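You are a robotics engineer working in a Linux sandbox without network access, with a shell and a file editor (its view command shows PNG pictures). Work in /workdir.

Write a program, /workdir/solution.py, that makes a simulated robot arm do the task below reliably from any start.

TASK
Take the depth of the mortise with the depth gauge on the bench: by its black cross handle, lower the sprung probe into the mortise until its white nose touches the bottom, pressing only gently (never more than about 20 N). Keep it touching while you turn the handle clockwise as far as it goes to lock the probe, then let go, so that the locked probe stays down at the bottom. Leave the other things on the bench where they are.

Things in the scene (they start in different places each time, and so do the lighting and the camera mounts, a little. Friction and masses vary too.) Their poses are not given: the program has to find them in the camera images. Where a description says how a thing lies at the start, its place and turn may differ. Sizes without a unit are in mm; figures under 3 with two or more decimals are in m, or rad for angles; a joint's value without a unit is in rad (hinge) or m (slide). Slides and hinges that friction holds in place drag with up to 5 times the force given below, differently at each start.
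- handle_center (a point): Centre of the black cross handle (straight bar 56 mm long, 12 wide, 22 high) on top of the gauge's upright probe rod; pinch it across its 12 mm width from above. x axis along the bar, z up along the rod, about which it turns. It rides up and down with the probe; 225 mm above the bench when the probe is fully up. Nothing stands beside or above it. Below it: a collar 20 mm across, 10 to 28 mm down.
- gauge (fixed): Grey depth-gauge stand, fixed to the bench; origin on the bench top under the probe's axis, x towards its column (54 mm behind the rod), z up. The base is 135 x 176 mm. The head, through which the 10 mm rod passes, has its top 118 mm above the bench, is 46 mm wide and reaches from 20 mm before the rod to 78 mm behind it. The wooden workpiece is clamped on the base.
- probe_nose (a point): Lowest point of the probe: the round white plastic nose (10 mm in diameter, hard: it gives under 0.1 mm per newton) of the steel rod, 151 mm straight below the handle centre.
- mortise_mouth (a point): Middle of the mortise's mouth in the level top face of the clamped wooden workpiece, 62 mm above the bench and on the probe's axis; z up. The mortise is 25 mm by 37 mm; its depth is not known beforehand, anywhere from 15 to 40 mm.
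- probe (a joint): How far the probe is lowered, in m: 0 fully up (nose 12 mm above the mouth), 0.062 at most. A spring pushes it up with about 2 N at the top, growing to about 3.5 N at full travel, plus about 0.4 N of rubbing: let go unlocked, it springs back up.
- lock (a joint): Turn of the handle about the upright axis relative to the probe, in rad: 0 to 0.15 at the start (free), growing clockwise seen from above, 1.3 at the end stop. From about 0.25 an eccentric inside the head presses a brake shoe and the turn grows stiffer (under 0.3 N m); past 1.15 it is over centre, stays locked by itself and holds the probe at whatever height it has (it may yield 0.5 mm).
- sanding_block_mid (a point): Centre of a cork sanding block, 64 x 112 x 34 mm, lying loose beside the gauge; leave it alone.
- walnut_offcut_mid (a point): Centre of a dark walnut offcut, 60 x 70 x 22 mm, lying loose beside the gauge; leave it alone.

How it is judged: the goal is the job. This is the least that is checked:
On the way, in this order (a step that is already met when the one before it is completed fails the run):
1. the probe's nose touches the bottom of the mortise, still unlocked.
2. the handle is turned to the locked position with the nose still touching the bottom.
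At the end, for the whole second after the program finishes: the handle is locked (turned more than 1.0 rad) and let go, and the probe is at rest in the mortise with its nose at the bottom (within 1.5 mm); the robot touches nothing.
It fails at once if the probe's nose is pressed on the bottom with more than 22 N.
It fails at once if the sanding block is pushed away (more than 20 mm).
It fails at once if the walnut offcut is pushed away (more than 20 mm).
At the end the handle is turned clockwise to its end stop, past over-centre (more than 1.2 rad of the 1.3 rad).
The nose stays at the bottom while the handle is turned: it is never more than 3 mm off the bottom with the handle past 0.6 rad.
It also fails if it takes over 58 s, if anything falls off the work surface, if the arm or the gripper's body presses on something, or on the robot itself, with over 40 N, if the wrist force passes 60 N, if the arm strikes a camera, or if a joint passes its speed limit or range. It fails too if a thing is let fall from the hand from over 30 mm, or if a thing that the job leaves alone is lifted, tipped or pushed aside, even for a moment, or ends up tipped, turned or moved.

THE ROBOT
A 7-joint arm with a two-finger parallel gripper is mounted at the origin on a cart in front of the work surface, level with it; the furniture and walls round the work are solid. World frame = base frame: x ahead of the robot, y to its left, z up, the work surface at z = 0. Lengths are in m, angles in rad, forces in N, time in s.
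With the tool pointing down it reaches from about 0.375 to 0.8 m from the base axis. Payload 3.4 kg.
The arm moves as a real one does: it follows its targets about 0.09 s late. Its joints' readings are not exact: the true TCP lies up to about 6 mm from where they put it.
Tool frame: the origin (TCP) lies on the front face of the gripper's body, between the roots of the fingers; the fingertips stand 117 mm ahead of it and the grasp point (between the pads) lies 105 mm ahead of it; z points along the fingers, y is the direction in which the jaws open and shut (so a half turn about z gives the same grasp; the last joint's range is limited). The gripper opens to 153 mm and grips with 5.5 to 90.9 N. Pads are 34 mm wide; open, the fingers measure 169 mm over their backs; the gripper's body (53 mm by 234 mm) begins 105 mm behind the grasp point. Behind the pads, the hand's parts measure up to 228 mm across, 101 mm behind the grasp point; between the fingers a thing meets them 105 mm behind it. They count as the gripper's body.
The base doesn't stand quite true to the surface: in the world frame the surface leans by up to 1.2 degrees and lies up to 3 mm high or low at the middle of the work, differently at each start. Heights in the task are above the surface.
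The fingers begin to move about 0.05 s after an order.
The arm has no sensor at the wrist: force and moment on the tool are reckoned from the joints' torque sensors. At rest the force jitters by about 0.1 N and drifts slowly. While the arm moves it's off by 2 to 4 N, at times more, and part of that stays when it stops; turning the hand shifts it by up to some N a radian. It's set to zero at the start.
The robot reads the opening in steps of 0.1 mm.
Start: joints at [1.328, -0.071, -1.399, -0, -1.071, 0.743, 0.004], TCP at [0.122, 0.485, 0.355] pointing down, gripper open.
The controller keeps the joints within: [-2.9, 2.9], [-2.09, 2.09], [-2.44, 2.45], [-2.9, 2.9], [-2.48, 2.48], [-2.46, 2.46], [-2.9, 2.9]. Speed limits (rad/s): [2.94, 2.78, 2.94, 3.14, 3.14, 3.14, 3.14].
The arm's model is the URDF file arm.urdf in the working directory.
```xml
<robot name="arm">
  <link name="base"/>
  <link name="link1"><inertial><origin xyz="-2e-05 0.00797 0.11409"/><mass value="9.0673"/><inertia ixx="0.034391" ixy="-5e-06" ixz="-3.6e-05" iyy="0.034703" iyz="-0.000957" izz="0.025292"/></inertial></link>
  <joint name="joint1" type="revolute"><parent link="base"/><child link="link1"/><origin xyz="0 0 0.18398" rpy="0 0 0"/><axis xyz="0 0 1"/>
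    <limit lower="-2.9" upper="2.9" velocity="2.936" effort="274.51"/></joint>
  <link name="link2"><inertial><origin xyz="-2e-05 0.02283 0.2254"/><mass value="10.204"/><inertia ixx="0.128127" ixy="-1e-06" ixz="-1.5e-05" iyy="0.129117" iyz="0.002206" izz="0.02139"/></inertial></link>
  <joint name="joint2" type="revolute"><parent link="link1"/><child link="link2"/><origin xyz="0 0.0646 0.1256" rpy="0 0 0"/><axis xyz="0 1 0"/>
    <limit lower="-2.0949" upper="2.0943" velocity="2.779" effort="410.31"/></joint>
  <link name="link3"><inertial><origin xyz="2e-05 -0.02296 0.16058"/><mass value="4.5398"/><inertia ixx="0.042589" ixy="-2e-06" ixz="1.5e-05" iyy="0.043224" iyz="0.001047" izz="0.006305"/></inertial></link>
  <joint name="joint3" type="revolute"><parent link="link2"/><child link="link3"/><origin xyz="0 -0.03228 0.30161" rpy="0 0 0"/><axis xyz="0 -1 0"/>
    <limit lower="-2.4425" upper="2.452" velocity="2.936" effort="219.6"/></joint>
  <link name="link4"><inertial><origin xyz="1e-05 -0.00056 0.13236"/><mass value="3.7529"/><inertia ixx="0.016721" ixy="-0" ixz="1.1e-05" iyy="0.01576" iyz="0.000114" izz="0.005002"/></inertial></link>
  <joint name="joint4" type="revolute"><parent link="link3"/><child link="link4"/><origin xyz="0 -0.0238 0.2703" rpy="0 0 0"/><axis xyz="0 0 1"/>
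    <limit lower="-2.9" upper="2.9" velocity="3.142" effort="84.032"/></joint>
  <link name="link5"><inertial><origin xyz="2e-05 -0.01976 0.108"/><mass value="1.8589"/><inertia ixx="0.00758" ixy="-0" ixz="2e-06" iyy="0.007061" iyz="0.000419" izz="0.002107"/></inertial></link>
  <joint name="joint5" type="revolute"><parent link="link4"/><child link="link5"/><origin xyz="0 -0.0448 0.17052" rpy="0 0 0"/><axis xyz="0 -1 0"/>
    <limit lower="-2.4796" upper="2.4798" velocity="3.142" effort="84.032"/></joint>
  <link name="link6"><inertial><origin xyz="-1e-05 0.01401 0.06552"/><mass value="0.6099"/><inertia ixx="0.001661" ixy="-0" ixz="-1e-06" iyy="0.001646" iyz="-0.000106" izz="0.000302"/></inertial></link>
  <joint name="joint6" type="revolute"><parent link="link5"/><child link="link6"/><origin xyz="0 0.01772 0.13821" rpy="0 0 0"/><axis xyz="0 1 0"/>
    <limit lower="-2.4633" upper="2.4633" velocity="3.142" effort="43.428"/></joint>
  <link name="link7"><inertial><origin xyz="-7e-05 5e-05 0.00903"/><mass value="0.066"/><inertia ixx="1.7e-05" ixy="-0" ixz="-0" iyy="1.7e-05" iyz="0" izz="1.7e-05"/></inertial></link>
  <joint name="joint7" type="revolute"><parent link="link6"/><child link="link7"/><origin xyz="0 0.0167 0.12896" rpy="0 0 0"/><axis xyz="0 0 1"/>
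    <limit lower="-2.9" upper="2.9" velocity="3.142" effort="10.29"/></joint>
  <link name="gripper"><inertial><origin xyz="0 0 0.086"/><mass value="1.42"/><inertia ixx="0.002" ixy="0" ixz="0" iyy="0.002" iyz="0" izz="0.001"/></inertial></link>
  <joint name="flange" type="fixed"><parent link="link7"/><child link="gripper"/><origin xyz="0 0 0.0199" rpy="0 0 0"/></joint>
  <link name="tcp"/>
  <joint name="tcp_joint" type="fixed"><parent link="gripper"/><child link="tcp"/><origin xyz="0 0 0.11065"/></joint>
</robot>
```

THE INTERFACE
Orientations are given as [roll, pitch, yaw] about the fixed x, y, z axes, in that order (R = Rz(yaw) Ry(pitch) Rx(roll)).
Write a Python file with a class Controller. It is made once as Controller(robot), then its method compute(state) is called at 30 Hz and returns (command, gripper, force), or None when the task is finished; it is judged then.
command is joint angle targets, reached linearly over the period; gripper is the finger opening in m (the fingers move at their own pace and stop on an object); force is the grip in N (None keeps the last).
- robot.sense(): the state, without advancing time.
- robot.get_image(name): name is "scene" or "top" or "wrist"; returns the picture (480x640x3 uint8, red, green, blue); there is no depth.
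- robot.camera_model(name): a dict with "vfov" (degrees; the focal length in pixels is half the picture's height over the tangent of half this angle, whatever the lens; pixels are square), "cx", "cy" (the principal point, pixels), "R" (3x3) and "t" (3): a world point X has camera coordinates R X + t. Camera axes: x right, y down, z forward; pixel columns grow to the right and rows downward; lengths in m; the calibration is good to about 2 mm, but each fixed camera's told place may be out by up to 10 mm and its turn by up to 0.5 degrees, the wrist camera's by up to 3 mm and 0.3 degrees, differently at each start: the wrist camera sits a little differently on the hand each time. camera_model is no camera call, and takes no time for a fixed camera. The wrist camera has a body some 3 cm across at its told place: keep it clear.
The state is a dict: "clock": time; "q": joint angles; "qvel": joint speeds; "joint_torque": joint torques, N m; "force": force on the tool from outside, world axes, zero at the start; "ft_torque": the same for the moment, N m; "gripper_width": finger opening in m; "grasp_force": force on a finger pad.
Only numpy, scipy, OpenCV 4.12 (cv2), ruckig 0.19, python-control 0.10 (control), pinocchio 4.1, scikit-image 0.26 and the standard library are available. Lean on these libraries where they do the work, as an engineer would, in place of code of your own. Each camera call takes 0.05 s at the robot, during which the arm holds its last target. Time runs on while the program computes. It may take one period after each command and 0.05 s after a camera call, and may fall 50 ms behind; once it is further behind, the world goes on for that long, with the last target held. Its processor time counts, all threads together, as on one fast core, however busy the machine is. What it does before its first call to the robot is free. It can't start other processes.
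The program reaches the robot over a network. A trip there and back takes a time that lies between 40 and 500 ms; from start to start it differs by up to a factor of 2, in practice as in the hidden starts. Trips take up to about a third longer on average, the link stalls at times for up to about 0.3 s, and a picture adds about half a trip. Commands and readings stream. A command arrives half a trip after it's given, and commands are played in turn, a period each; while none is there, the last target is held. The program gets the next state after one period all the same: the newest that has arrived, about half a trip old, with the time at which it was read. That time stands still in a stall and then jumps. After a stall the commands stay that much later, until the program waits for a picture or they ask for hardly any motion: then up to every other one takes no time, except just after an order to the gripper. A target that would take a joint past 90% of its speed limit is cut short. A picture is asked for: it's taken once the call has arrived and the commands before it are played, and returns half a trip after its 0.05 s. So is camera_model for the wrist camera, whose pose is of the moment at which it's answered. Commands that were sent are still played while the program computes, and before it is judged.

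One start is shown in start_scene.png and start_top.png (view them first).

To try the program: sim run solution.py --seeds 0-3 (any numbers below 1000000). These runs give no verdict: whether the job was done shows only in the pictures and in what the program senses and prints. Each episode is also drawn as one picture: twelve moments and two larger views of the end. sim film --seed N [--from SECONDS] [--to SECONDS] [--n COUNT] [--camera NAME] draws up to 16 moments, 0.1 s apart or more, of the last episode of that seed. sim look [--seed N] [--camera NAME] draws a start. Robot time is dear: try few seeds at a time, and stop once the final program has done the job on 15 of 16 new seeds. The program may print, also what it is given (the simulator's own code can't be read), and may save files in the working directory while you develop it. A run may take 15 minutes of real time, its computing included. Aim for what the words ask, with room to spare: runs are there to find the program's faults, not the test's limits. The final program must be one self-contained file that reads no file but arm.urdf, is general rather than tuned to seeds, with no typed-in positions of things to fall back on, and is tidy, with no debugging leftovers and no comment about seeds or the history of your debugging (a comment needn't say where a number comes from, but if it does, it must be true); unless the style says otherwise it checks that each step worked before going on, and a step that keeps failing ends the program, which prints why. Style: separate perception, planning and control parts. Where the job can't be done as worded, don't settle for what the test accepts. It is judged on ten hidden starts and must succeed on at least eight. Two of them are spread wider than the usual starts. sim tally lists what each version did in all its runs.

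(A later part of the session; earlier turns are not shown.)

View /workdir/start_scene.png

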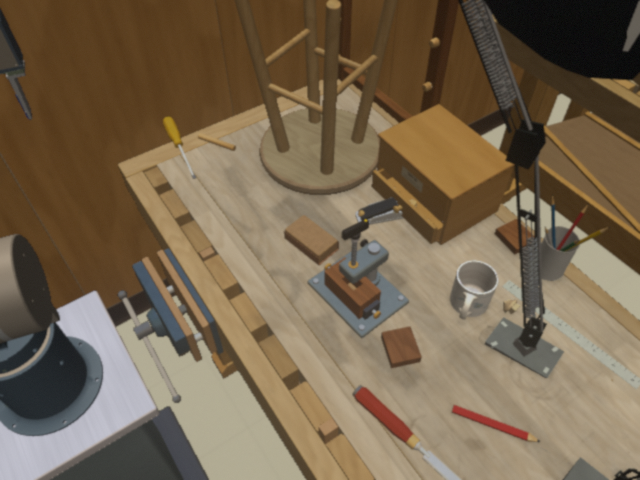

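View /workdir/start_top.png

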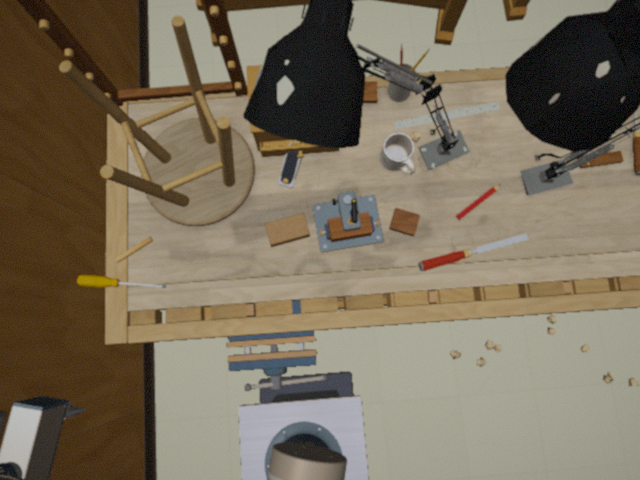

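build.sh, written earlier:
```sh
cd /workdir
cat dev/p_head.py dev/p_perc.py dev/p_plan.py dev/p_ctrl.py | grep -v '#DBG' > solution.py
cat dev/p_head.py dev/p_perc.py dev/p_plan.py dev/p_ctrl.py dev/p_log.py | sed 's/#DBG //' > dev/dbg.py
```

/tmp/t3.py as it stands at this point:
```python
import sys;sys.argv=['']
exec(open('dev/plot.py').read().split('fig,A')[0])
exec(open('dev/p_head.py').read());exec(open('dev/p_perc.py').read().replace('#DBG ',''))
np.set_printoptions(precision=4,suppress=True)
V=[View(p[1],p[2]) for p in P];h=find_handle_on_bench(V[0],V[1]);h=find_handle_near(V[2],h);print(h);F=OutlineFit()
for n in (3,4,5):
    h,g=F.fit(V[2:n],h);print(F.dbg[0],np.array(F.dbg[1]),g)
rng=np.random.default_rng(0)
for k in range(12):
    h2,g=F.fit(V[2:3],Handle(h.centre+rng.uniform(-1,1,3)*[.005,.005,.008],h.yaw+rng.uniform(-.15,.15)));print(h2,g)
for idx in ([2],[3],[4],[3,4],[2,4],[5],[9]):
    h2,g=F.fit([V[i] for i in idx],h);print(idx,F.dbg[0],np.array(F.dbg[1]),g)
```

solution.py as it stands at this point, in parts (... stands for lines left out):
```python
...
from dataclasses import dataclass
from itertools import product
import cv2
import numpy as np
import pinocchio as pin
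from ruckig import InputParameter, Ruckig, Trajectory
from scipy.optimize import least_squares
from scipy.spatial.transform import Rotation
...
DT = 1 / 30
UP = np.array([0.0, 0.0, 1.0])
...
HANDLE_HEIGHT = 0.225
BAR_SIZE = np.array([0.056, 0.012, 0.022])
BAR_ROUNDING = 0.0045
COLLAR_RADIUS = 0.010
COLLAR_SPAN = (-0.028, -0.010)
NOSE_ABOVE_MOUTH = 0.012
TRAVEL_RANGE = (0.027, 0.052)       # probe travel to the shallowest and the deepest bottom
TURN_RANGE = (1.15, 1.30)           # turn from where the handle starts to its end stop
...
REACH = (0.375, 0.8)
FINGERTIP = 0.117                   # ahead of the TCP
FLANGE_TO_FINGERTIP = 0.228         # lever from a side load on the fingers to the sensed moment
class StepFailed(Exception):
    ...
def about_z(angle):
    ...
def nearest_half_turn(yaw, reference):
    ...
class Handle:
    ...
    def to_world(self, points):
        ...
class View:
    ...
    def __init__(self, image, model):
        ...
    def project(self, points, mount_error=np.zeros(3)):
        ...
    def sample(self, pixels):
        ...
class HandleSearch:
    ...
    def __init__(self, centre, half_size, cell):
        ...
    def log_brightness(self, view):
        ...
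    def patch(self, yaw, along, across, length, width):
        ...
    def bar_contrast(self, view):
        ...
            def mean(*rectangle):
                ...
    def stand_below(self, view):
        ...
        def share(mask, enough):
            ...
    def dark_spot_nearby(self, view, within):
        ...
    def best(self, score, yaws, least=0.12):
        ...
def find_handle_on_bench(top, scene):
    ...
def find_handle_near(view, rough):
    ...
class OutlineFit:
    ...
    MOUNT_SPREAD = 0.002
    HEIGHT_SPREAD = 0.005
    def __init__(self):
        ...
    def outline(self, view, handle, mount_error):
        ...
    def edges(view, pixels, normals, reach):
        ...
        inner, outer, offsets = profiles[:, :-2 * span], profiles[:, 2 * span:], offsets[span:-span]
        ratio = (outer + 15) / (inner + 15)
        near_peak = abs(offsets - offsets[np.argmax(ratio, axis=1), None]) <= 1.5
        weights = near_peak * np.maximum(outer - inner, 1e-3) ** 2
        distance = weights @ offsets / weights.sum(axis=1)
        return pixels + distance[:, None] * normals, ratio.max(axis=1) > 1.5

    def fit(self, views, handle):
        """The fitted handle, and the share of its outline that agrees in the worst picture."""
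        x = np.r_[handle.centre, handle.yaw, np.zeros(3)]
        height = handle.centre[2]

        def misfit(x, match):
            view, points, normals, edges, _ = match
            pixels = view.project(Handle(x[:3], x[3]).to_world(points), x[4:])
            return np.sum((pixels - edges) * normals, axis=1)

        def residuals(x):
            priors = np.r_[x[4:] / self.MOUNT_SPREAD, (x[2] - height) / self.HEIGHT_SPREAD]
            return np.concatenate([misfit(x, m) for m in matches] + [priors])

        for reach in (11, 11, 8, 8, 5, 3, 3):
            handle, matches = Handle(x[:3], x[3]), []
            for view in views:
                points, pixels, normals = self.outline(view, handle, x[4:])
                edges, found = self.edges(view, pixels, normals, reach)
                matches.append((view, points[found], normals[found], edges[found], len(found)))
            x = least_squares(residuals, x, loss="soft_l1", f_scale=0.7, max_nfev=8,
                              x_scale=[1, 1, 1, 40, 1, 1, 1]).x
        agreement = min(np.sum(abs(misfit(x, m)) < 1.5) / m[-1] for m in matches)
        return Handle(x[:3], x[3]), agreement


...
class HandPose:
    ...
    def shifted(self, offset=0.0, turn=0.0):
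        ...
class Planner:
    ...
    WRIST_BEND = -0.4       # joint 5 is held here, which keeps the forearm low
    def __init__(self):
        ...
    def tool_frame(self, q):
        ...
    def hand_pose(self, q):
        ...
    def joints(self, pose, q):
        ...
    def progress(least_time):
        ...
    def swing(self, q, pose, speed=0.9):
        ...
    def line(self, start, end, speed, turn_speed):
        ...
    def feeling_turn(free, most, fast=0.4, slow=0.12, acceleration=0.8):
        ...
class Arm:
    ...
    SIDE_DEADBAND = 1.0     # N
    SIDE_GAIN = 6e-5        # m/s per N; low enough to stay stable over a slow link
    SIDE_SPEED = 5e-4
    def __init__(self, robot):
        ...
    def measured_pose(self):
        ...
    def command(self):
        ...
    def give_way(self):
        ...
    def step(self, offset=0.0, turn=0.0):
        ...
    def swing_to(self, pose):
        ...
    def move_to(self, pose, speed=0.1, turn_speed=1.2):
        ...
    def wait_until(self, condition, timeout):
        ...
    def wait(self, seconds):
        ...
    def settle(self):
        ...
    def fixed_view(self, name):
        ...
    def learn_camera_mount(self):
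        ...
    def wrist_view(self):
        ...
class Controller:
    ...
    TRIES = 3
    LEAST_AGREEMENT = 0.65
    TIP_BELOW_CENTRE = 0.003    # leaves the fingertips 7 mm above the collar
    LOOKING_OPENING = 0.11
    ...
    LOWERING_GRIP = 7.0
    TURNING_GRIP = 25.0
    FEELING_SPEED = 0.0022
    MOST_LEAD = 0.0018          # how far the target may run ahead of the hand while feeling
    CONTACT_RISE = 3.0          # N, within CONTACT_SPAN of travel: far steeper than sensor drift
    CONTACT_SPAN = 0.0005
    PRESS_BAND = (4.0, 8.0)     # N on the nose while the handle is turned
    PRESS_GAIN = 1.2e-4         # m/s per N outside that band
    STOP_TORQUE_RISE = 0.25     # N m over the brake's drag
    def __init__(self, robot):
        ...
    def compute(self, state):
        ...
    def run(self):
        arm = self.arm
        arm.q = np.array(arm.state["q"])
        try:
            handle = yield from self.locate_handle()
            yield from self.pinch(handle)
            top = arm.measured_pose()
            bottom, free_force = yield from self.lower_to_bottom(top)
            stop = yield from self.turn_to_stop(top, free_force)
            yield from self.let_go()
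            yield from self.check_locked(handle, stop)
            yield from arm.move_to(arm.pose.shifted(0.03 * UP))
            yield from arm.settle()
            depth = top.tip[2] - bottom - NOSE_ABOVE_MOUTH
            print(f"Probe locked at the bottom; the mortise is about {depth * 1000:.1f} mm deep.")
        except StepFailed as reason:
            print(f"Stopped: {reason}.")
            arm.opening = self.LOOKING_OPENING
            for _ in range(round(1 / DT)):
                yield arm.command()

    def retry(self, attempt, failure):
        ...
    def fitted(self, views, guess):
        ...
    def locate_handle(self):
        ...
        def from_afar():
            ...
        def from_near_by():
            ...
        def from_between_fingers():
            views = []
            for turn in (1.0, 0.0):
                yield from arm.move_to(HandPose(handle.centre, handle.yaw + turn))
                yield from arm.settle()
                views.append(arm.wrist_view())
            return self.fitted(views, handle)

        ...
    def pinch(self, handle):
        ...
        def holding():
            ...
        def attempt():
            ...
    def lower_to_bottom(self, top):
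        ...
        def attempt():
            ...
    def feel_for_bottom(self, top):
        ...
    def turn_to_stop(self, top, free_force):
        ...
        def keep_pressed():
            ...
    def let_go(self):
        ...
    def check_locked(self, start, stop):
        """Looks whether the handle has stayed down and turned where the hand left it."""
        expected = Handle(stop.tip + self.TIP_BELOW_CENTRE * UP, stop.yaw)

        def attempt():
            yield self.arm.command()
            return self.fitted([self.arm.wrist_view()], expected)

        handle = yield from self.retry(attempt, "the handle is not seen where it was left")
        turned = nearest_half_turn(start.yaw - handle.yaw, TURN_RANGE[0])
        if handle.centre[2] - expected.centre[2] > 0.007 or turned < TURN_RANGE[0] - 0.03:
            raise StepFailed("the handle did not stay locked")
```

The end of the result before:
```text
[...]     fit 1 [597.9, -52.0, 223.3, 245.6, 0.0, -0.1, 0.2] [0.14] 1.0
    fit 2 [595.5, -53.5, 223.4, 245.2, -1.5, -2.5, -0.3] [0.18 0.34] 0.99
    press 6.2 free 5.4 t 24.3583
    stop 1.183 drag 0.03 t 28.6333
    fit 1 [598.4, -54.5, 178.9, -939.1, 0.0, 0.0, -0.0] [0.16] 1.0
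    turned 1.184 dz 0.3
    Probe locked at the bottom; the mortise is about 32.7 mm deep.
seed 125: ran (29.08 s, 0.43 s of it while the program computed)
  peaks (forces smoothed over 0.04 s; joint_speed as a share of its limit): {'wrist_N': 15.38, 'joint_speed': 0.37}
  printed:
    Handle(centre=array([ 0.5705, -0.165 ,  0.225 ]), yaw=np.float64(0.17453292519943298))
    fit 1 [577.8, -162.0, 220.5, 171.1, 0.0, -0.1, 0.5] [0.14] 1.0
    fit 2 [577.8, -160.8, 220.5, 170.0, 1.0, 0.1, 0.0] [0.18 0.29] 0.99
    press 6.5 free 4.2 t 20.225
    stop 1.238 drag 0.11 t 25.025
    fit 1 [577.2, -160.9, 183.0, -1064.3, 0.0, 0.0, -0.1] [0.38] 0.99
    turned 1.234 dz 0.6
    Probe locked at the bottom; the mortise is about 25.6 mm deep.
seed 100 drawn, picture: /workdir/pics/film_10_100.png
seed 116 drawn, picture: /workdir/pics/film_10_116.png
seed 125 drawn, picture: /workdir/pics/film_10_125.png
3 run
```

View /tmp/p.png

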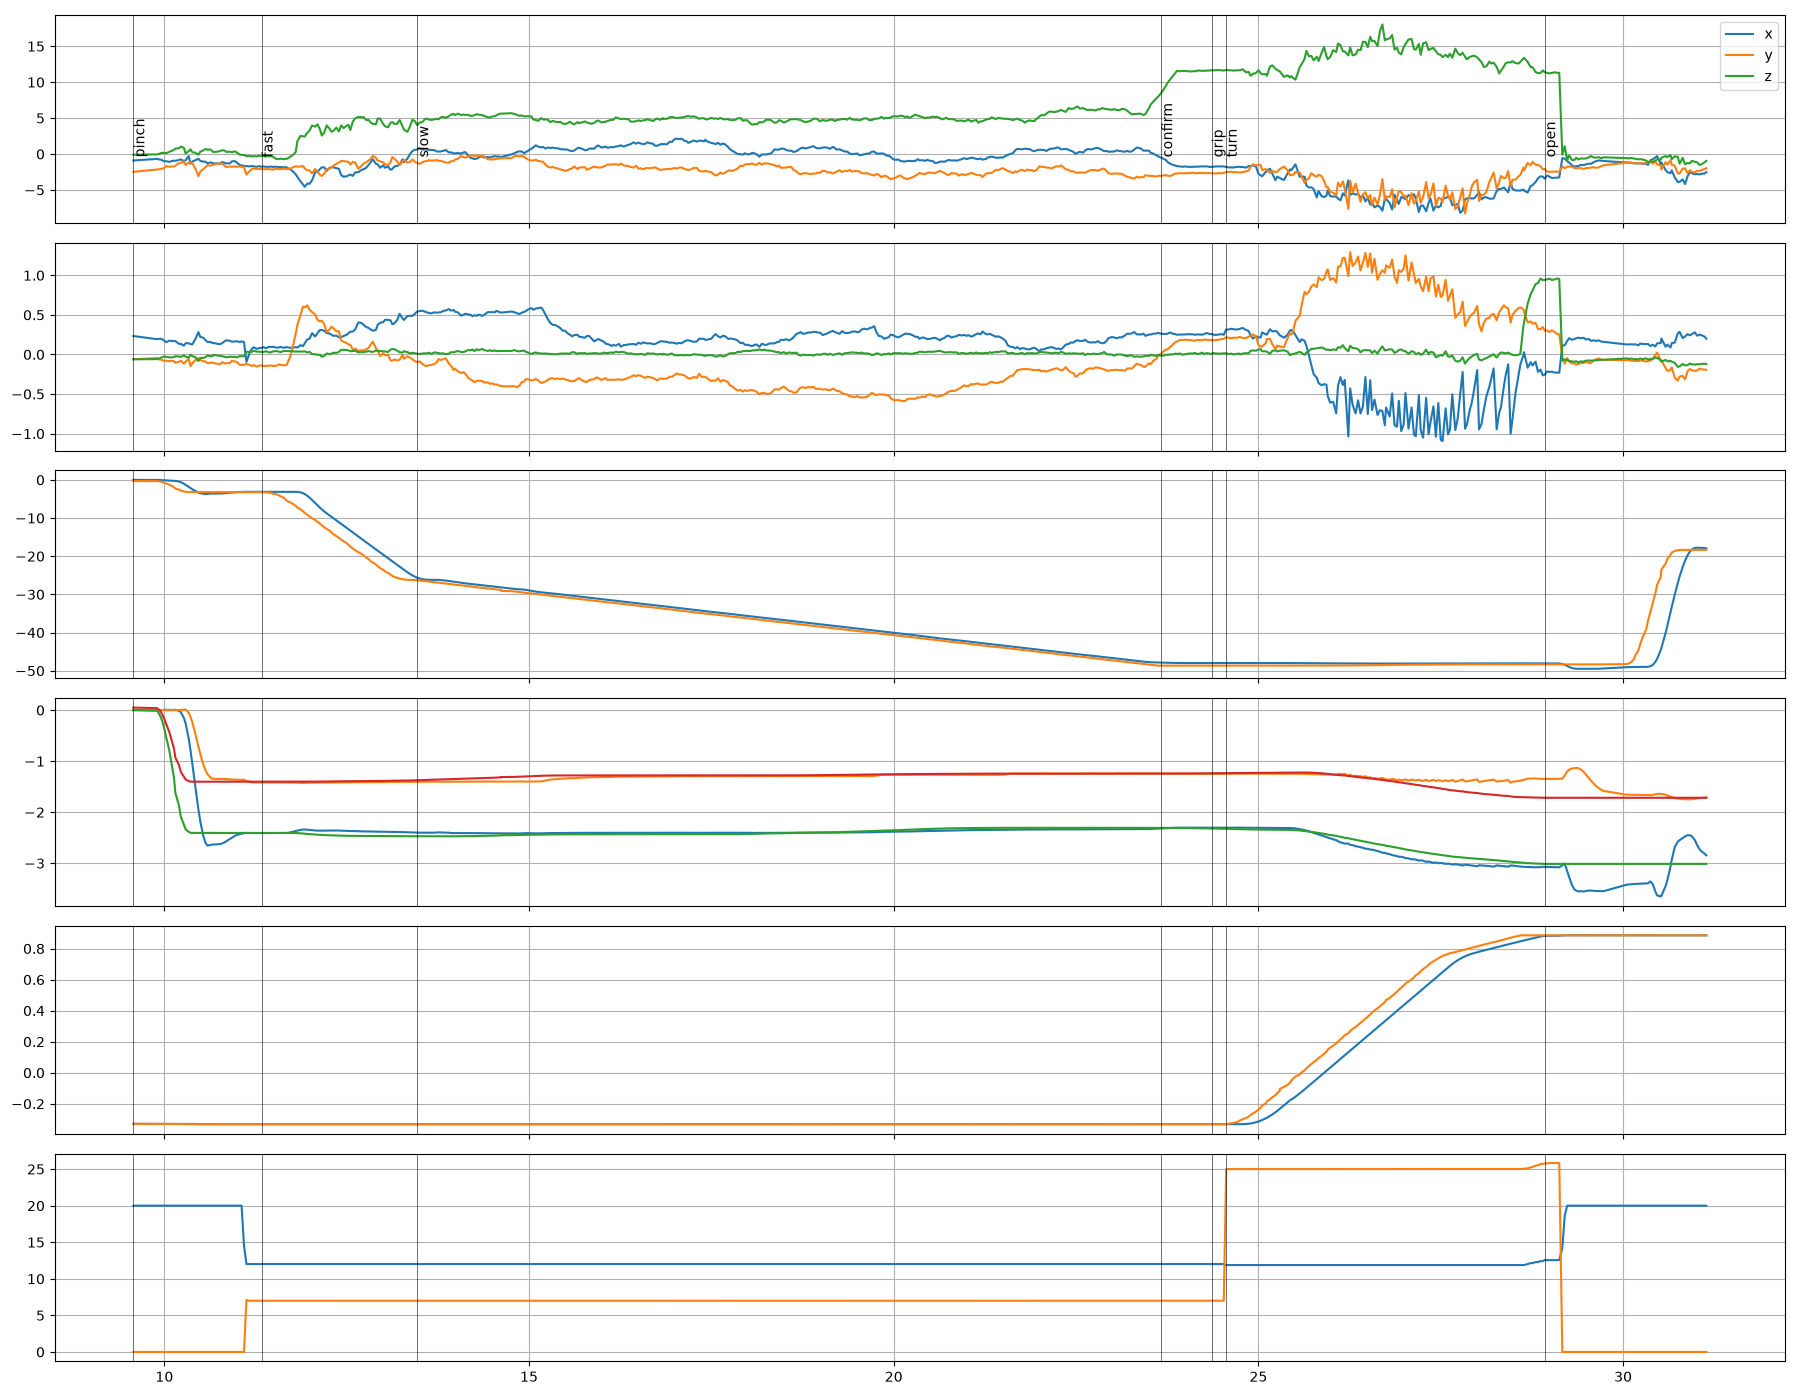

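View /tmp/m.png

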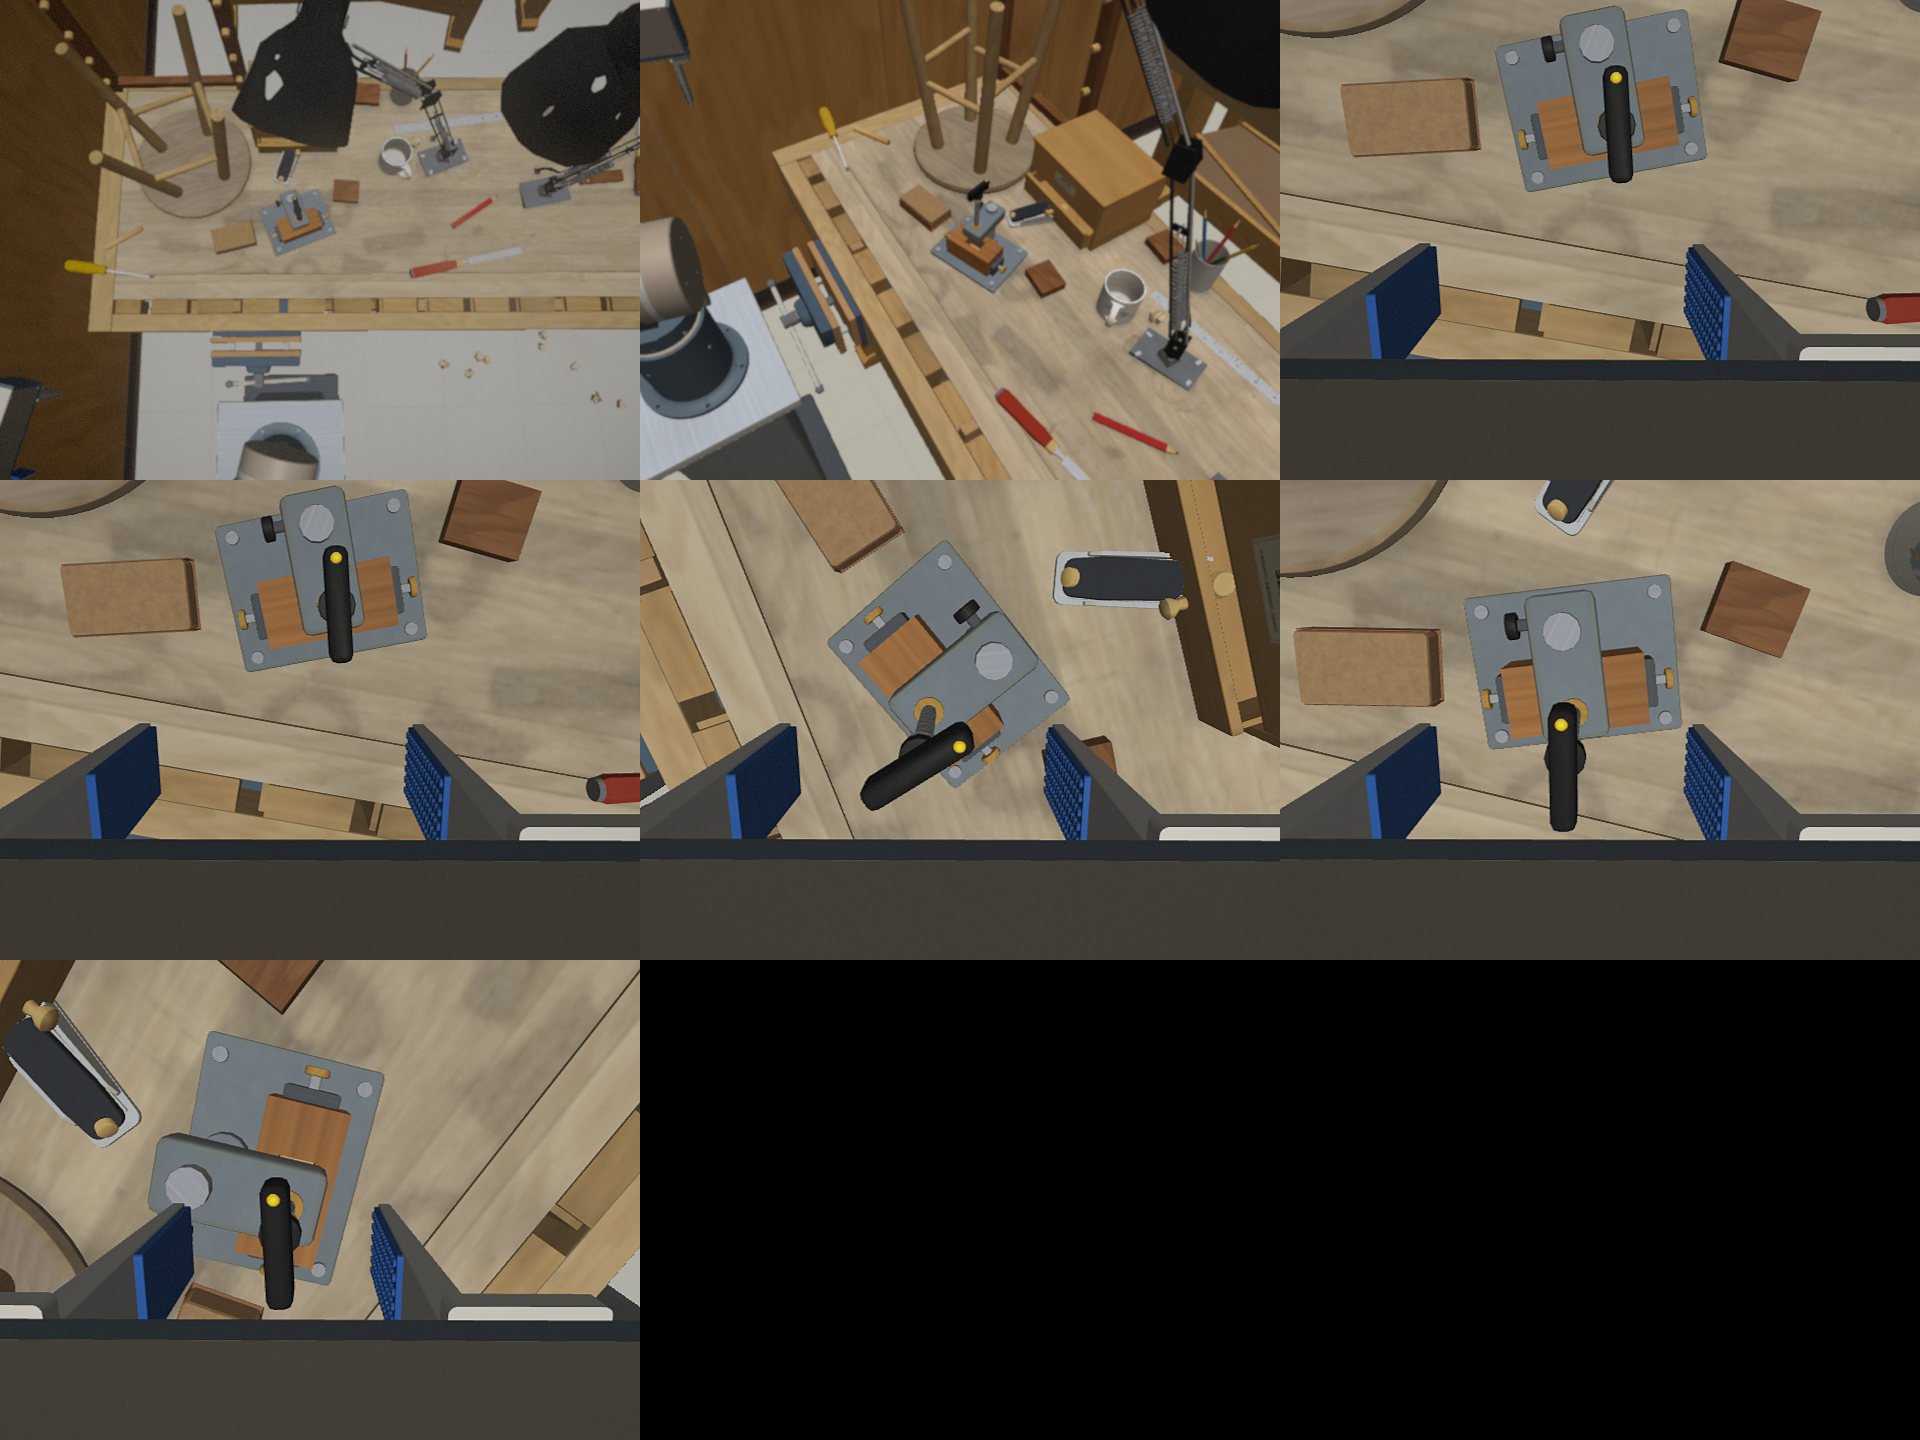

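```bash
cd /workdir; python - <<'E'
s=open('dev/p_perc.py').read()
s=s.replace('''    def fit(self, views, handle):
        """The fitted handle, and the share of its outline that agrees in the worst picture."""
''','''    def fit(self, views, guess):
        """The best of a few fits started along the bar, where a guess is least sure."""
        starts = guess.to_world(np.outer((0, 0.006, -0.006), (1, 0, 0)))
        return max((self.refine(views, Handle(centre, guess.yaw)) for centre in starts),
                   key=lambda result: result[1])

    def refine(self, views, handle):
        """The fitted handle, and the share of its outline that agrees in the worst picture."""
''')
open('dev/p_perc.py','w').write(s)
s=open('dev/p_ctrl.py').read()
s=s.replace('''            views = []
            for turn in (1.0, 0.0):
                yield from arm.move_to(HandPose(handle.centre, handle.yaw + turn))
''','''            # Only the last joint turns between the pictures, so the others' play does not enter.
            # Standing a little short keeps the bar clear of the gripper's body in them.
            views, tip = [], handle.to_world(np.array([-0.006, 0, 0]))
            for turn in (1.0, 0.0):
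                yield from arm.move_to(HandPose(tip, handle.yaw + turn))
''')
s=s.replace('''            yield from self.check_locked(handle, stop)
''','''            turned = yield from self.check_locked(handle, stop)
''').replace('''            print(f"Probe locked at the bottom; the mortise is about {depth * 1000:.1f} mm deep.")
''','''            print(f"Probe locked at the bottom, handle turned {turned:.2f} rad to its stop; "
                  f"the mortise is about {depth * 1000:.0f} mm deep.")
''').replace('''did not stay locked")
''','''did not stay locked")
        return turned
''').replace('Looks whether the handle has stayed down and turned where the hand left it.','Looks whether the handle has stayed where the hand left it; returns how far it is turned.')
open('dev/p_ctrl.py','w').write(s)
E
sh dev/build.sh; cat solution.py | sed -n '1,50p;95,135p'; awk 'length>104' solution.py; sim run solution.py --seeds 200-203
```

```text
"""Take the depth of a mortise with the bench depth gauge, and lock the probe there.

Perception finds the cross handle, planning turns hand poses into joint targets,
and control runs the job step by step, checking each step.
"""
from dataclasses import dataclass
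from itertools import product

import cv2
import numpy as np
import pinocchio as pin
from ruckig import InputParameter, Ruckig, Trajectory
from scipy.optimize import least_squares
from scipy.spatial.transform import Rotation

cv2.setNumThreads(1)

DT = 1 / 30
UP = np.array([0.0, 0.0, 1.0])

# The gauge.
HANDLE_HEIGHT = 0.225
BAR_SIZE = np.array([0.056, 0.012, 0.022])
BAR_ROUNDING = 0.0045
COLLAR_RADIUS = 0.010
COLLAR_SPAN = (-0.028, -0.010)
NOSE_ABOVE_MOUTH = 0.012
TRAVEL_RANGE = (0.027, 0.052)       # probe travel to the shallowest and the deepest bottom
TURN_RANGE = (1.15, 1.30)           # turn from where the handle starts to its end stop

# The robot.
REACH = (0.375, 0.8)
FINGERTIP = 0.117                   # ahead of the TCP
FLANGE_TO_FINGERTIP = 0.228         # lever from a side load on the fingers to the sensed moment


class StepFailed(Exception):
    """A step of the job did not work; the message says why."""


def about_z(angle):
    return Rotation.from_rotvec(angle * UP).as_matrix()


def nearest_half_turn(yaw, reference):
    """The direction of an undirected line, written as near as possible to the reference."""
    return reference + (yaw - reference + np.pi / 2) % np.pi - np.pi / 2


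# ---------------------------------------------------------------- perception
        y, x = np.mgrid[-half:half + 1, -half:half + 1] * self.cell
        u, v = x * np.cos(yaw) + y * np.sin(yaw), y * np.cos(yaw) - x * np.sin(yaw)
        inside = (np.clip((length / 2 - abs(u - along)) / self.cell + 0.5, 0, 1)
                  * np.clip((width / 2 - abs(v - across)) / self.cell + 0.5, 0, 1))
        return (inside / inside.sum()).astype(np.float32)

    def bar_contrast(self, view):
        """Per cell: how much darker a bar there is than its darkest flank, and that bar's yaw."""
        plane = self.log_brightness(view)
        yaws = np.arange(0, np.pi, np.pi / 18)
        scores = []
        for yaw in yaws:
            def mean(*rectangle):
                return cv2.filter2D(plane, -1, self.patch(yaw, *rectangle))
            core = np.maximum(mean(0.012, 0, 0.024, 0.007), mean(-0.012, 0, 0.024, 0.007))
            flanks = [mean(0, s * 0.016, 0.056, 0.008) for s in (1, -1)]
            ends = [mean(s * 0.040, 0, 0.010, 0.020) for s in (1, -1)]
            scores.append(np.min(flanks + ends, axis=0) - core)
        return np.max(scores, axis=0), yaws[np.argmax(scores, axis=0)]

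    def stand_below(self, view):
        """Per cell, 0 to 1: whether a grey stand holding a red-brown workpiece is under it."""
        pixels = view.project(self.points * (1, 1, 0)).astype(np.float32)
        bench = cv2.remap(view.image, pixels, None, cv2.INTER_LINEAR).astype(np.float32)
        bench = cv2.GaussianBlur(bench, (0, 0), 1) + 5
        warmth = np.log(bench[..., 0] / bench[..., 2])
        warmth -= np.median(warmth)
        lit = bench.max(axis=2) > 0.3 * np.median(bench)

        def share(mask, enough):
            nearby = cv2.GaussianBlur((mask & lit).astype(np.float32), (0, 0), 0.045 / self.cell)
            return np.minimum(nearby / enough, 1)

        return share(warmth < -0.25, 0.33) ** 2 * share(warmth > 0.2, 0.1)

    def dark_spot_nearby(self, view, within):
        """Per cell: the contrast of the darkest handle-sized spot near it."""
        plane = self.log_brightness(view)
        contrast = (cv2.GaussianBlur(plane, (0, 0), 0.030 / self.cell)
                    - cv2.GaussianBlur(plane, (0, 0), 0.005 / self.cell))
        size = 2 * round(within / self.cell) + 1
seed 200: ran (32.54 s, 0.64 s of it while the program computed)
  peaks (forces smoothed over 0.04 s; joint_speed as a share of its limit): {'wrist_N': 16.06, 'joint_speed': 0.37}
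  printed:
    Probe locked at the bottom, handle turned 1.17 rad to its stop; the mortise is about 36 mm deep.
seed 201: ran (32.37 s, 0.65 s of it while the program computed)
  peaks (forces smoothed over 0.04 s; joint_speed as a share of its limit): {'wrist_N': 16.04, 'joint_speed': 0.38}
  printed:
    Probe locked at the bottom, handle turned 1.18 rad to its stop; the mortise is about 36 mm deep.
seed 202: ran (28.51 s, 0.63 s of it while the program computed)
  peaks (forces smoothed over 0.04 s; joint_speed as a share of its limit): {'wrist_N': 15.04, 'joint_speed': 0.38}
  printed:
    Probe locked at the bottom, handle turned 1.28 rad to its stop; the mortise is about 26 mm deep.
seed 203: ran (27.96 s, 0.66 s of it while the program computed)
  peaks (forces smoothed over 0.04 s; joint_speed as a share of its limit): {'wrist_N': 14.61, 'joint_speed': 0.38}
  printed:
    Probe locked at the bottom, handle turned 1.19 rad to its stop; the mortise is about 25 mm deep.
seed 200 drawn, picture: /workdir/pics/film_14_200.png
seed 201 drawn, picture: /workdir/pics/film_14_201.png
seed 202 drawn, picture: /workdir/pics/film_14_202.png
seed 203 drawn, picture: /workdir/pics/film_14_203.png
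4 run
```

View /workdir/pics/film_14_200.png

```bash
cd /workdir; sim run solution.py --seeds 204-209
```

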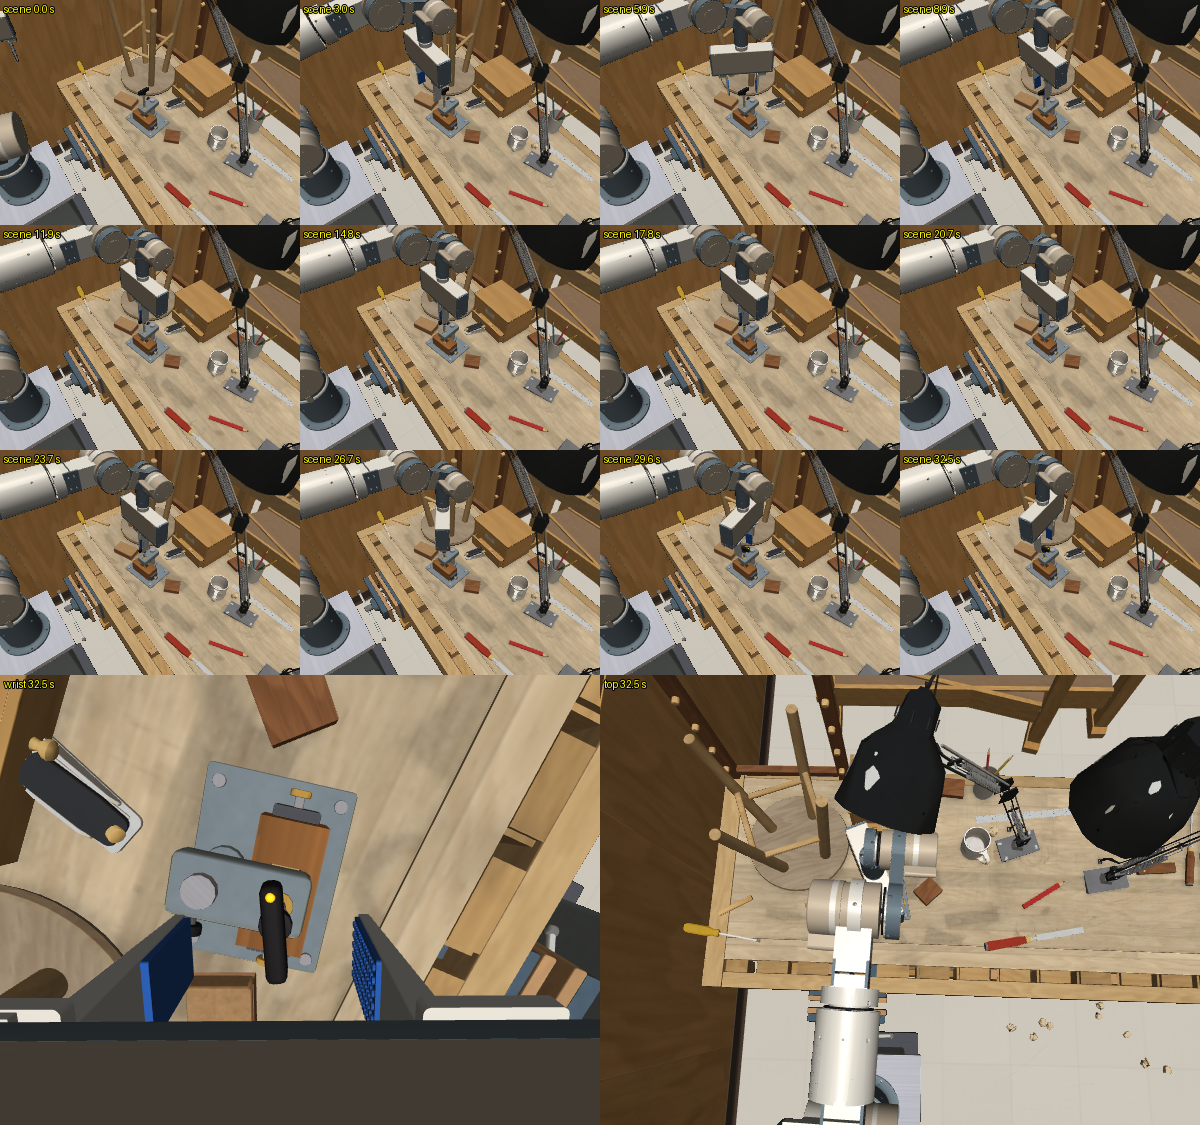

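```text
seed 204: ran (34.73 s, 0.64 s of it while the program computed)
  peaks (forces smoothed over 0.04 s; joint_speed as a share of its limit): {'wrist_N': 16.21, 'joint_speed': 0.37}
  printed:
    Probe locked at the bottom, handle turned 1.23 rad to its stop; the mortise is about 39 mm deep.
seed 205: ran (31.41 s, 0.67 s of it while the program computed)
  peaks (forces smoothed over 0.04 s; joint_speed as a share of its limit): {'wrist_N': 16.27, 'joint_speed': 0.37}
  printed:
    Probe locked at the bottom, handle turned 1.27 rad to its stop; the mortise is about 29 mm deep.
seed 206: ran (25.26 s, 0.65 s of it while the program computed)
  peaks (forces smoothed over 0.04 s; joint_speed as a share of its limit): {'wrist_N': 13.84, 'joint_speed': 0.37}
  printed:
    Probe locked at the bottom, handle turned 1.21 rad to its stop; the mortise is about 19 mm deep.
seed 207: ran (25.29 s, 0.63 s of it while the program computed)
  peaks (forces smoothed over 0.04 s; joint_speed as a share of its limit): {'wrist_N': 15.03, 'joint_speed': 0.37}
  printed:
    Probe locked at the bottom, handle turned 1.25 rad to its stop; the mortise is about 19 mm deep.
seed 208: ran (26.17 s, 0.64 s of it while the program computed)
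  peaks (forces smoothed over 0.04 s; joint_speed as a share of its limit): {'wrist_N': 14.85, 'joint_speed': 0.37}
  printed:
    Probe locked at the bottom, handle turned 1.29 rad to its stop; the mortise is about 19 mm deep.
seed 209: ran (26.77 s, 0.66 s of it while the program computed)
  peaks (forces smoothed over 0.04 s; joint_speed as a share of its limit): {'wrist_N': 14.01, 'joint_speed': 0.37}
  printed:
    Probe locked at the bottom, handle turned 1.28 rad to its stop; the mortise is about 21 mm deep.
seed 204 drawn, picture: /workdir/pics/film_20_204.png
seed 205 drawn, picture: /workdir/pics/film_20_205.png
seed 206 drawn, picture: /workdir/pics/film_20_206.png
seed 207 drawn, picture: /workdir/pics/film_20_207.png
seed 208 drawn, picture: /workdir/pics/film_20_208.png
seed 209 drawn, picture: /workdir/pics/film_20_209.png
6 run
```

```bash
cd /workdir; sim run solution.py --seeds 210-215; sim tally; grep -n -i "seed\|dbg\|pickle" solution.py; wc -l solution.py
```

```text
seed 210: ran (29.36 s, 0.65 s of it while the program computed)
  peaks (forces smoothed over 0.04 s; joint_speed as a share of its limit): {'wrist_N': 16.01, 'joint_speed': 0.37}
  printed:
    Probe locked at the bottom, handle turned 1.16 rad to its stop; the mortise is about 30 mm deep.
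seed 211: ran (24.71 s, 0.66 s of it while the program computed)
  peaks (forces smoothed over 0.04 s; joint_speed as a share of its limit): {'wrist_N': 13.66, 'joint_speed': 0.37}
  printed:
    Probe locked at the bottom, handle turned 1.29 rad to its stop; the mortise is about 17 mm deep.
seed 212: ran (24.9 s, 0.67 s of it while the program computed)
  peaks (forces smoothed over 0.04 s; joint_speed as a share of its limit): {'wrist_N': 13.14, 'joint_speed': 0.37}
  printed:
    Probe locked at the bottom, handle turned 1.25 rad to its stop; the mortise is about 15 mm deep.
seed 213: ran (25.18 s, 0.65 s of it while the program computed)
  peaks (forces smoothed over 0.04 s; joint_speed as a share of its limit): {'wrist_N': 14.35, 'joint_speed': 0.38}
  printed:
    Probe locked at the bottom, handle turned 1.23 rad to its stop; the mortise is about 19 mm deep.
seed 214: ran (24.69 s, 0.63 s of it while the program computed)
  peaks (forces smoothed over 0.04 s; joint_speed as a share of its limit): {'wrist_N': 15.32, 'joint_speed': 0.37}
  printed:
    Probe locked at the bottom, handle turned 1.21 rad to its stop; the mortise is about 16 mm deep.
seed 215: ran (29.73 s, 0.65 s of it while the program computed)
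  peaks (forces smoothed over 0.04 s; joint_speed as a share of its limit): {'wrist_N': 15.79, 'joint_speed': 0.38}
  printed:
    Probe locked at the bottom, handle turned 1.19 rad to its stop; the mortise is about 29 mm deep.
seed 210 drawn, picture: /workdir/pics/film_26_210.png
seed 211 drawn, picture: /workdir/pics/film_26_211.png
seed 212 drawn, picture: /workdir/pics/film_26_212.png
seed 213 drawn, picture: /workdir/pics/film_26_213.png
seed 214 drawn, picture: /workdir/pics/film_26_214.png
seed 215 drawn, picture: /workdir/pics/film_26_215.png
6 run
version 1, dev/dump.py: 1 runs, on seeds 1; peak wrist force 0 N, highest fall 0 mm, largest shift of a thing to be left alone 0 mm
version 2, dev/ex1.py: 1 runs, on seeds 1; peak wrist force 1 N, highest fall 0 mm, largest shift of a thing to be left alone 0 mm
version 3, dev/ex2.py: 1 runs, on seeds 2; peak wrist force 18 N, highest fall 0 mm, largest shift of a thing to be left alone 1 mm
version 4, dev/dbg.py: 2 runs, on seeds 3-4; peak wrist force 16 N, highest fall 0 mm, largest shift of a thing to be left alone 1 mm
version 5, dev/ex3.py: 2 runs, on seeds 3,5; peak wrist force 23 N, highest fall 0 mm, largest shift of a thing to be left alone 0 mm
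version 6, dev/dbg.py: 3 runs, on seeds 100,116,125; peak wrist force 16 N, highest fall 0 mm, largest shift of a thing to be left alone 1 mm
version 7, solution.py as it stands: 16 runs, on seeds 200-215; peak wrist force 16 N, highest fall 0 mm, largest shift of a thing to be left alone 1 mm
595 solution.py
```

```bash
cd /workdir; python -c "
import cv2,glob,numpy as np
I=[cv2.resize(cv2.imread(glob.glob(f'pics/film_*_{s}.png')[0])[675:1040,:600],None,fx=.8,fy=.8) for s in range(200,216)]
cv2.imwrite('/tmp/m.png',np.vstack([np.hstack(I[i*4:i*4+4]) for i in range(4)]))"
```

View /tmp/m.png

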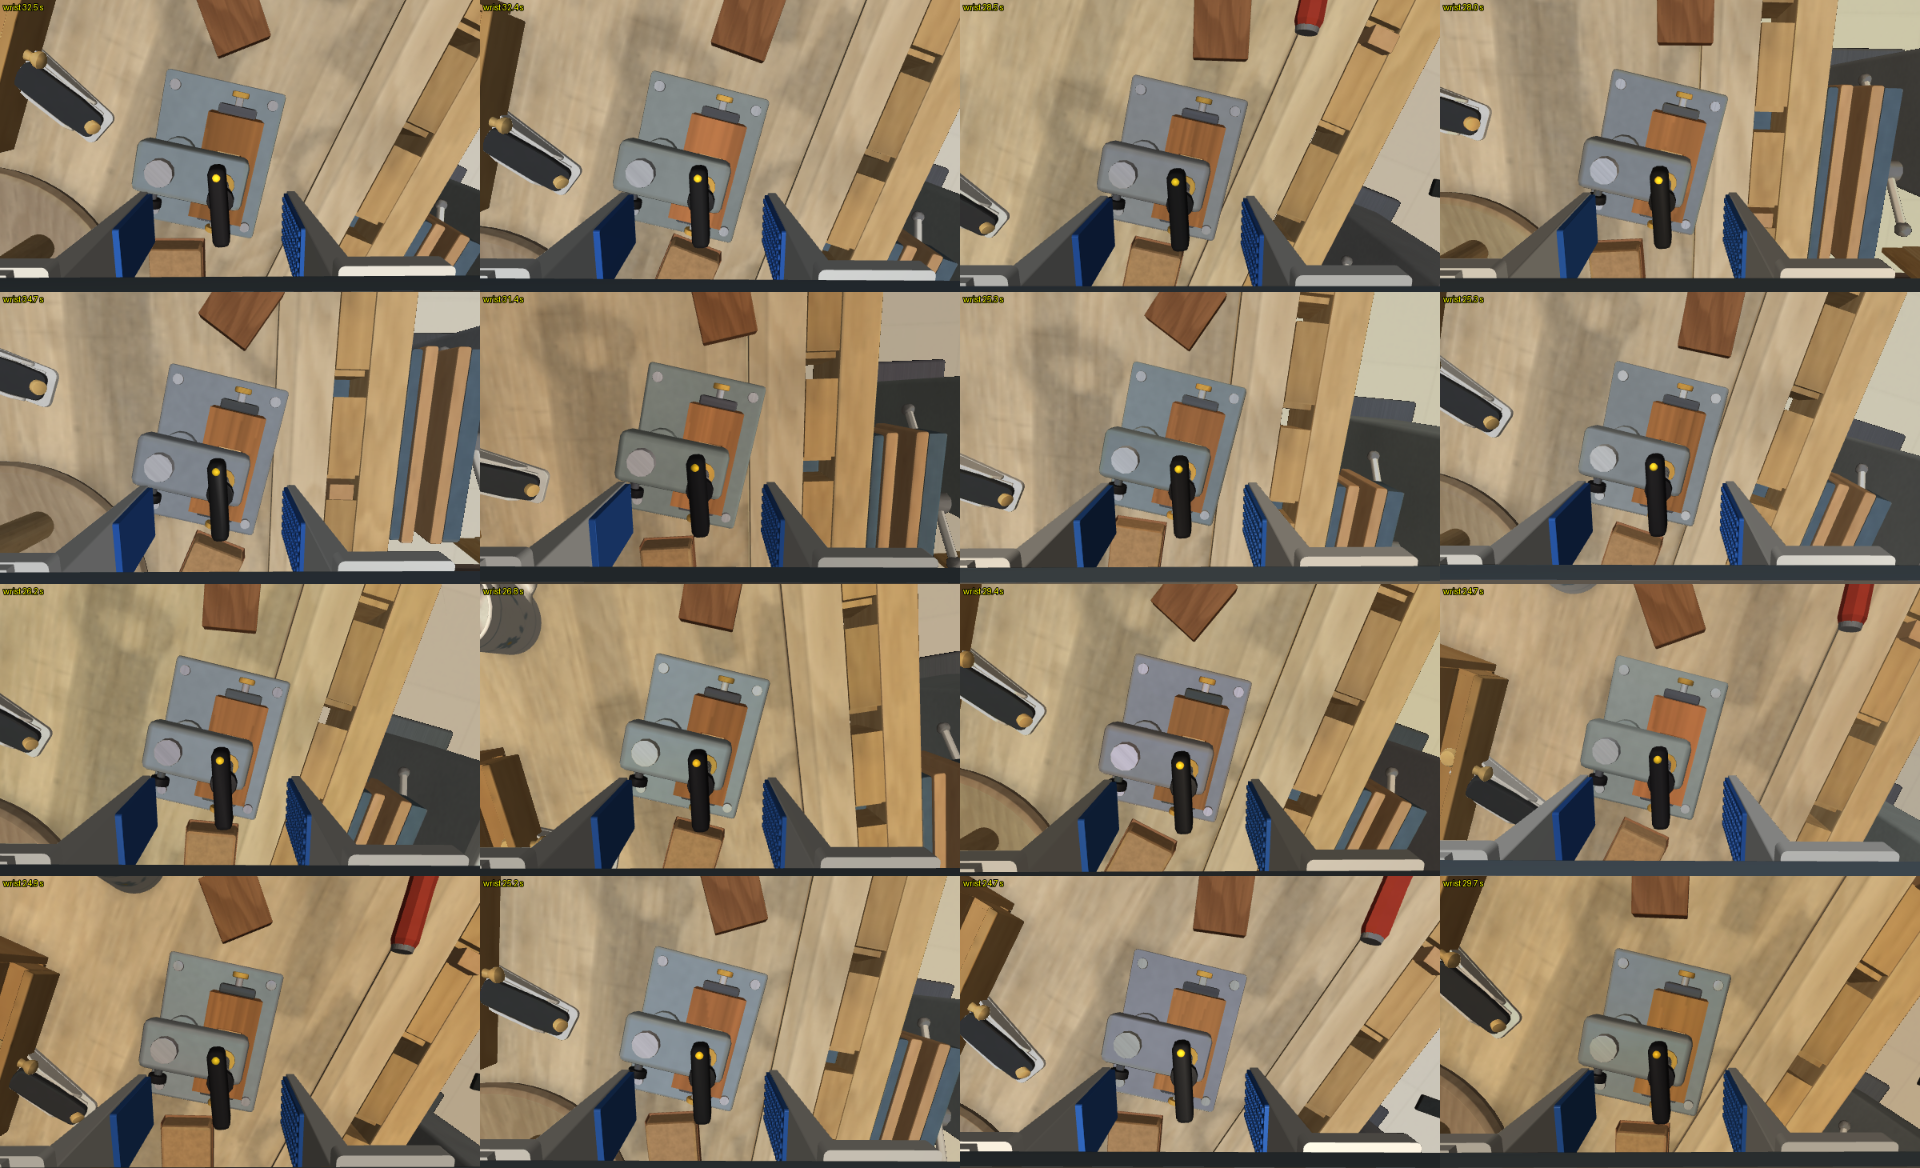

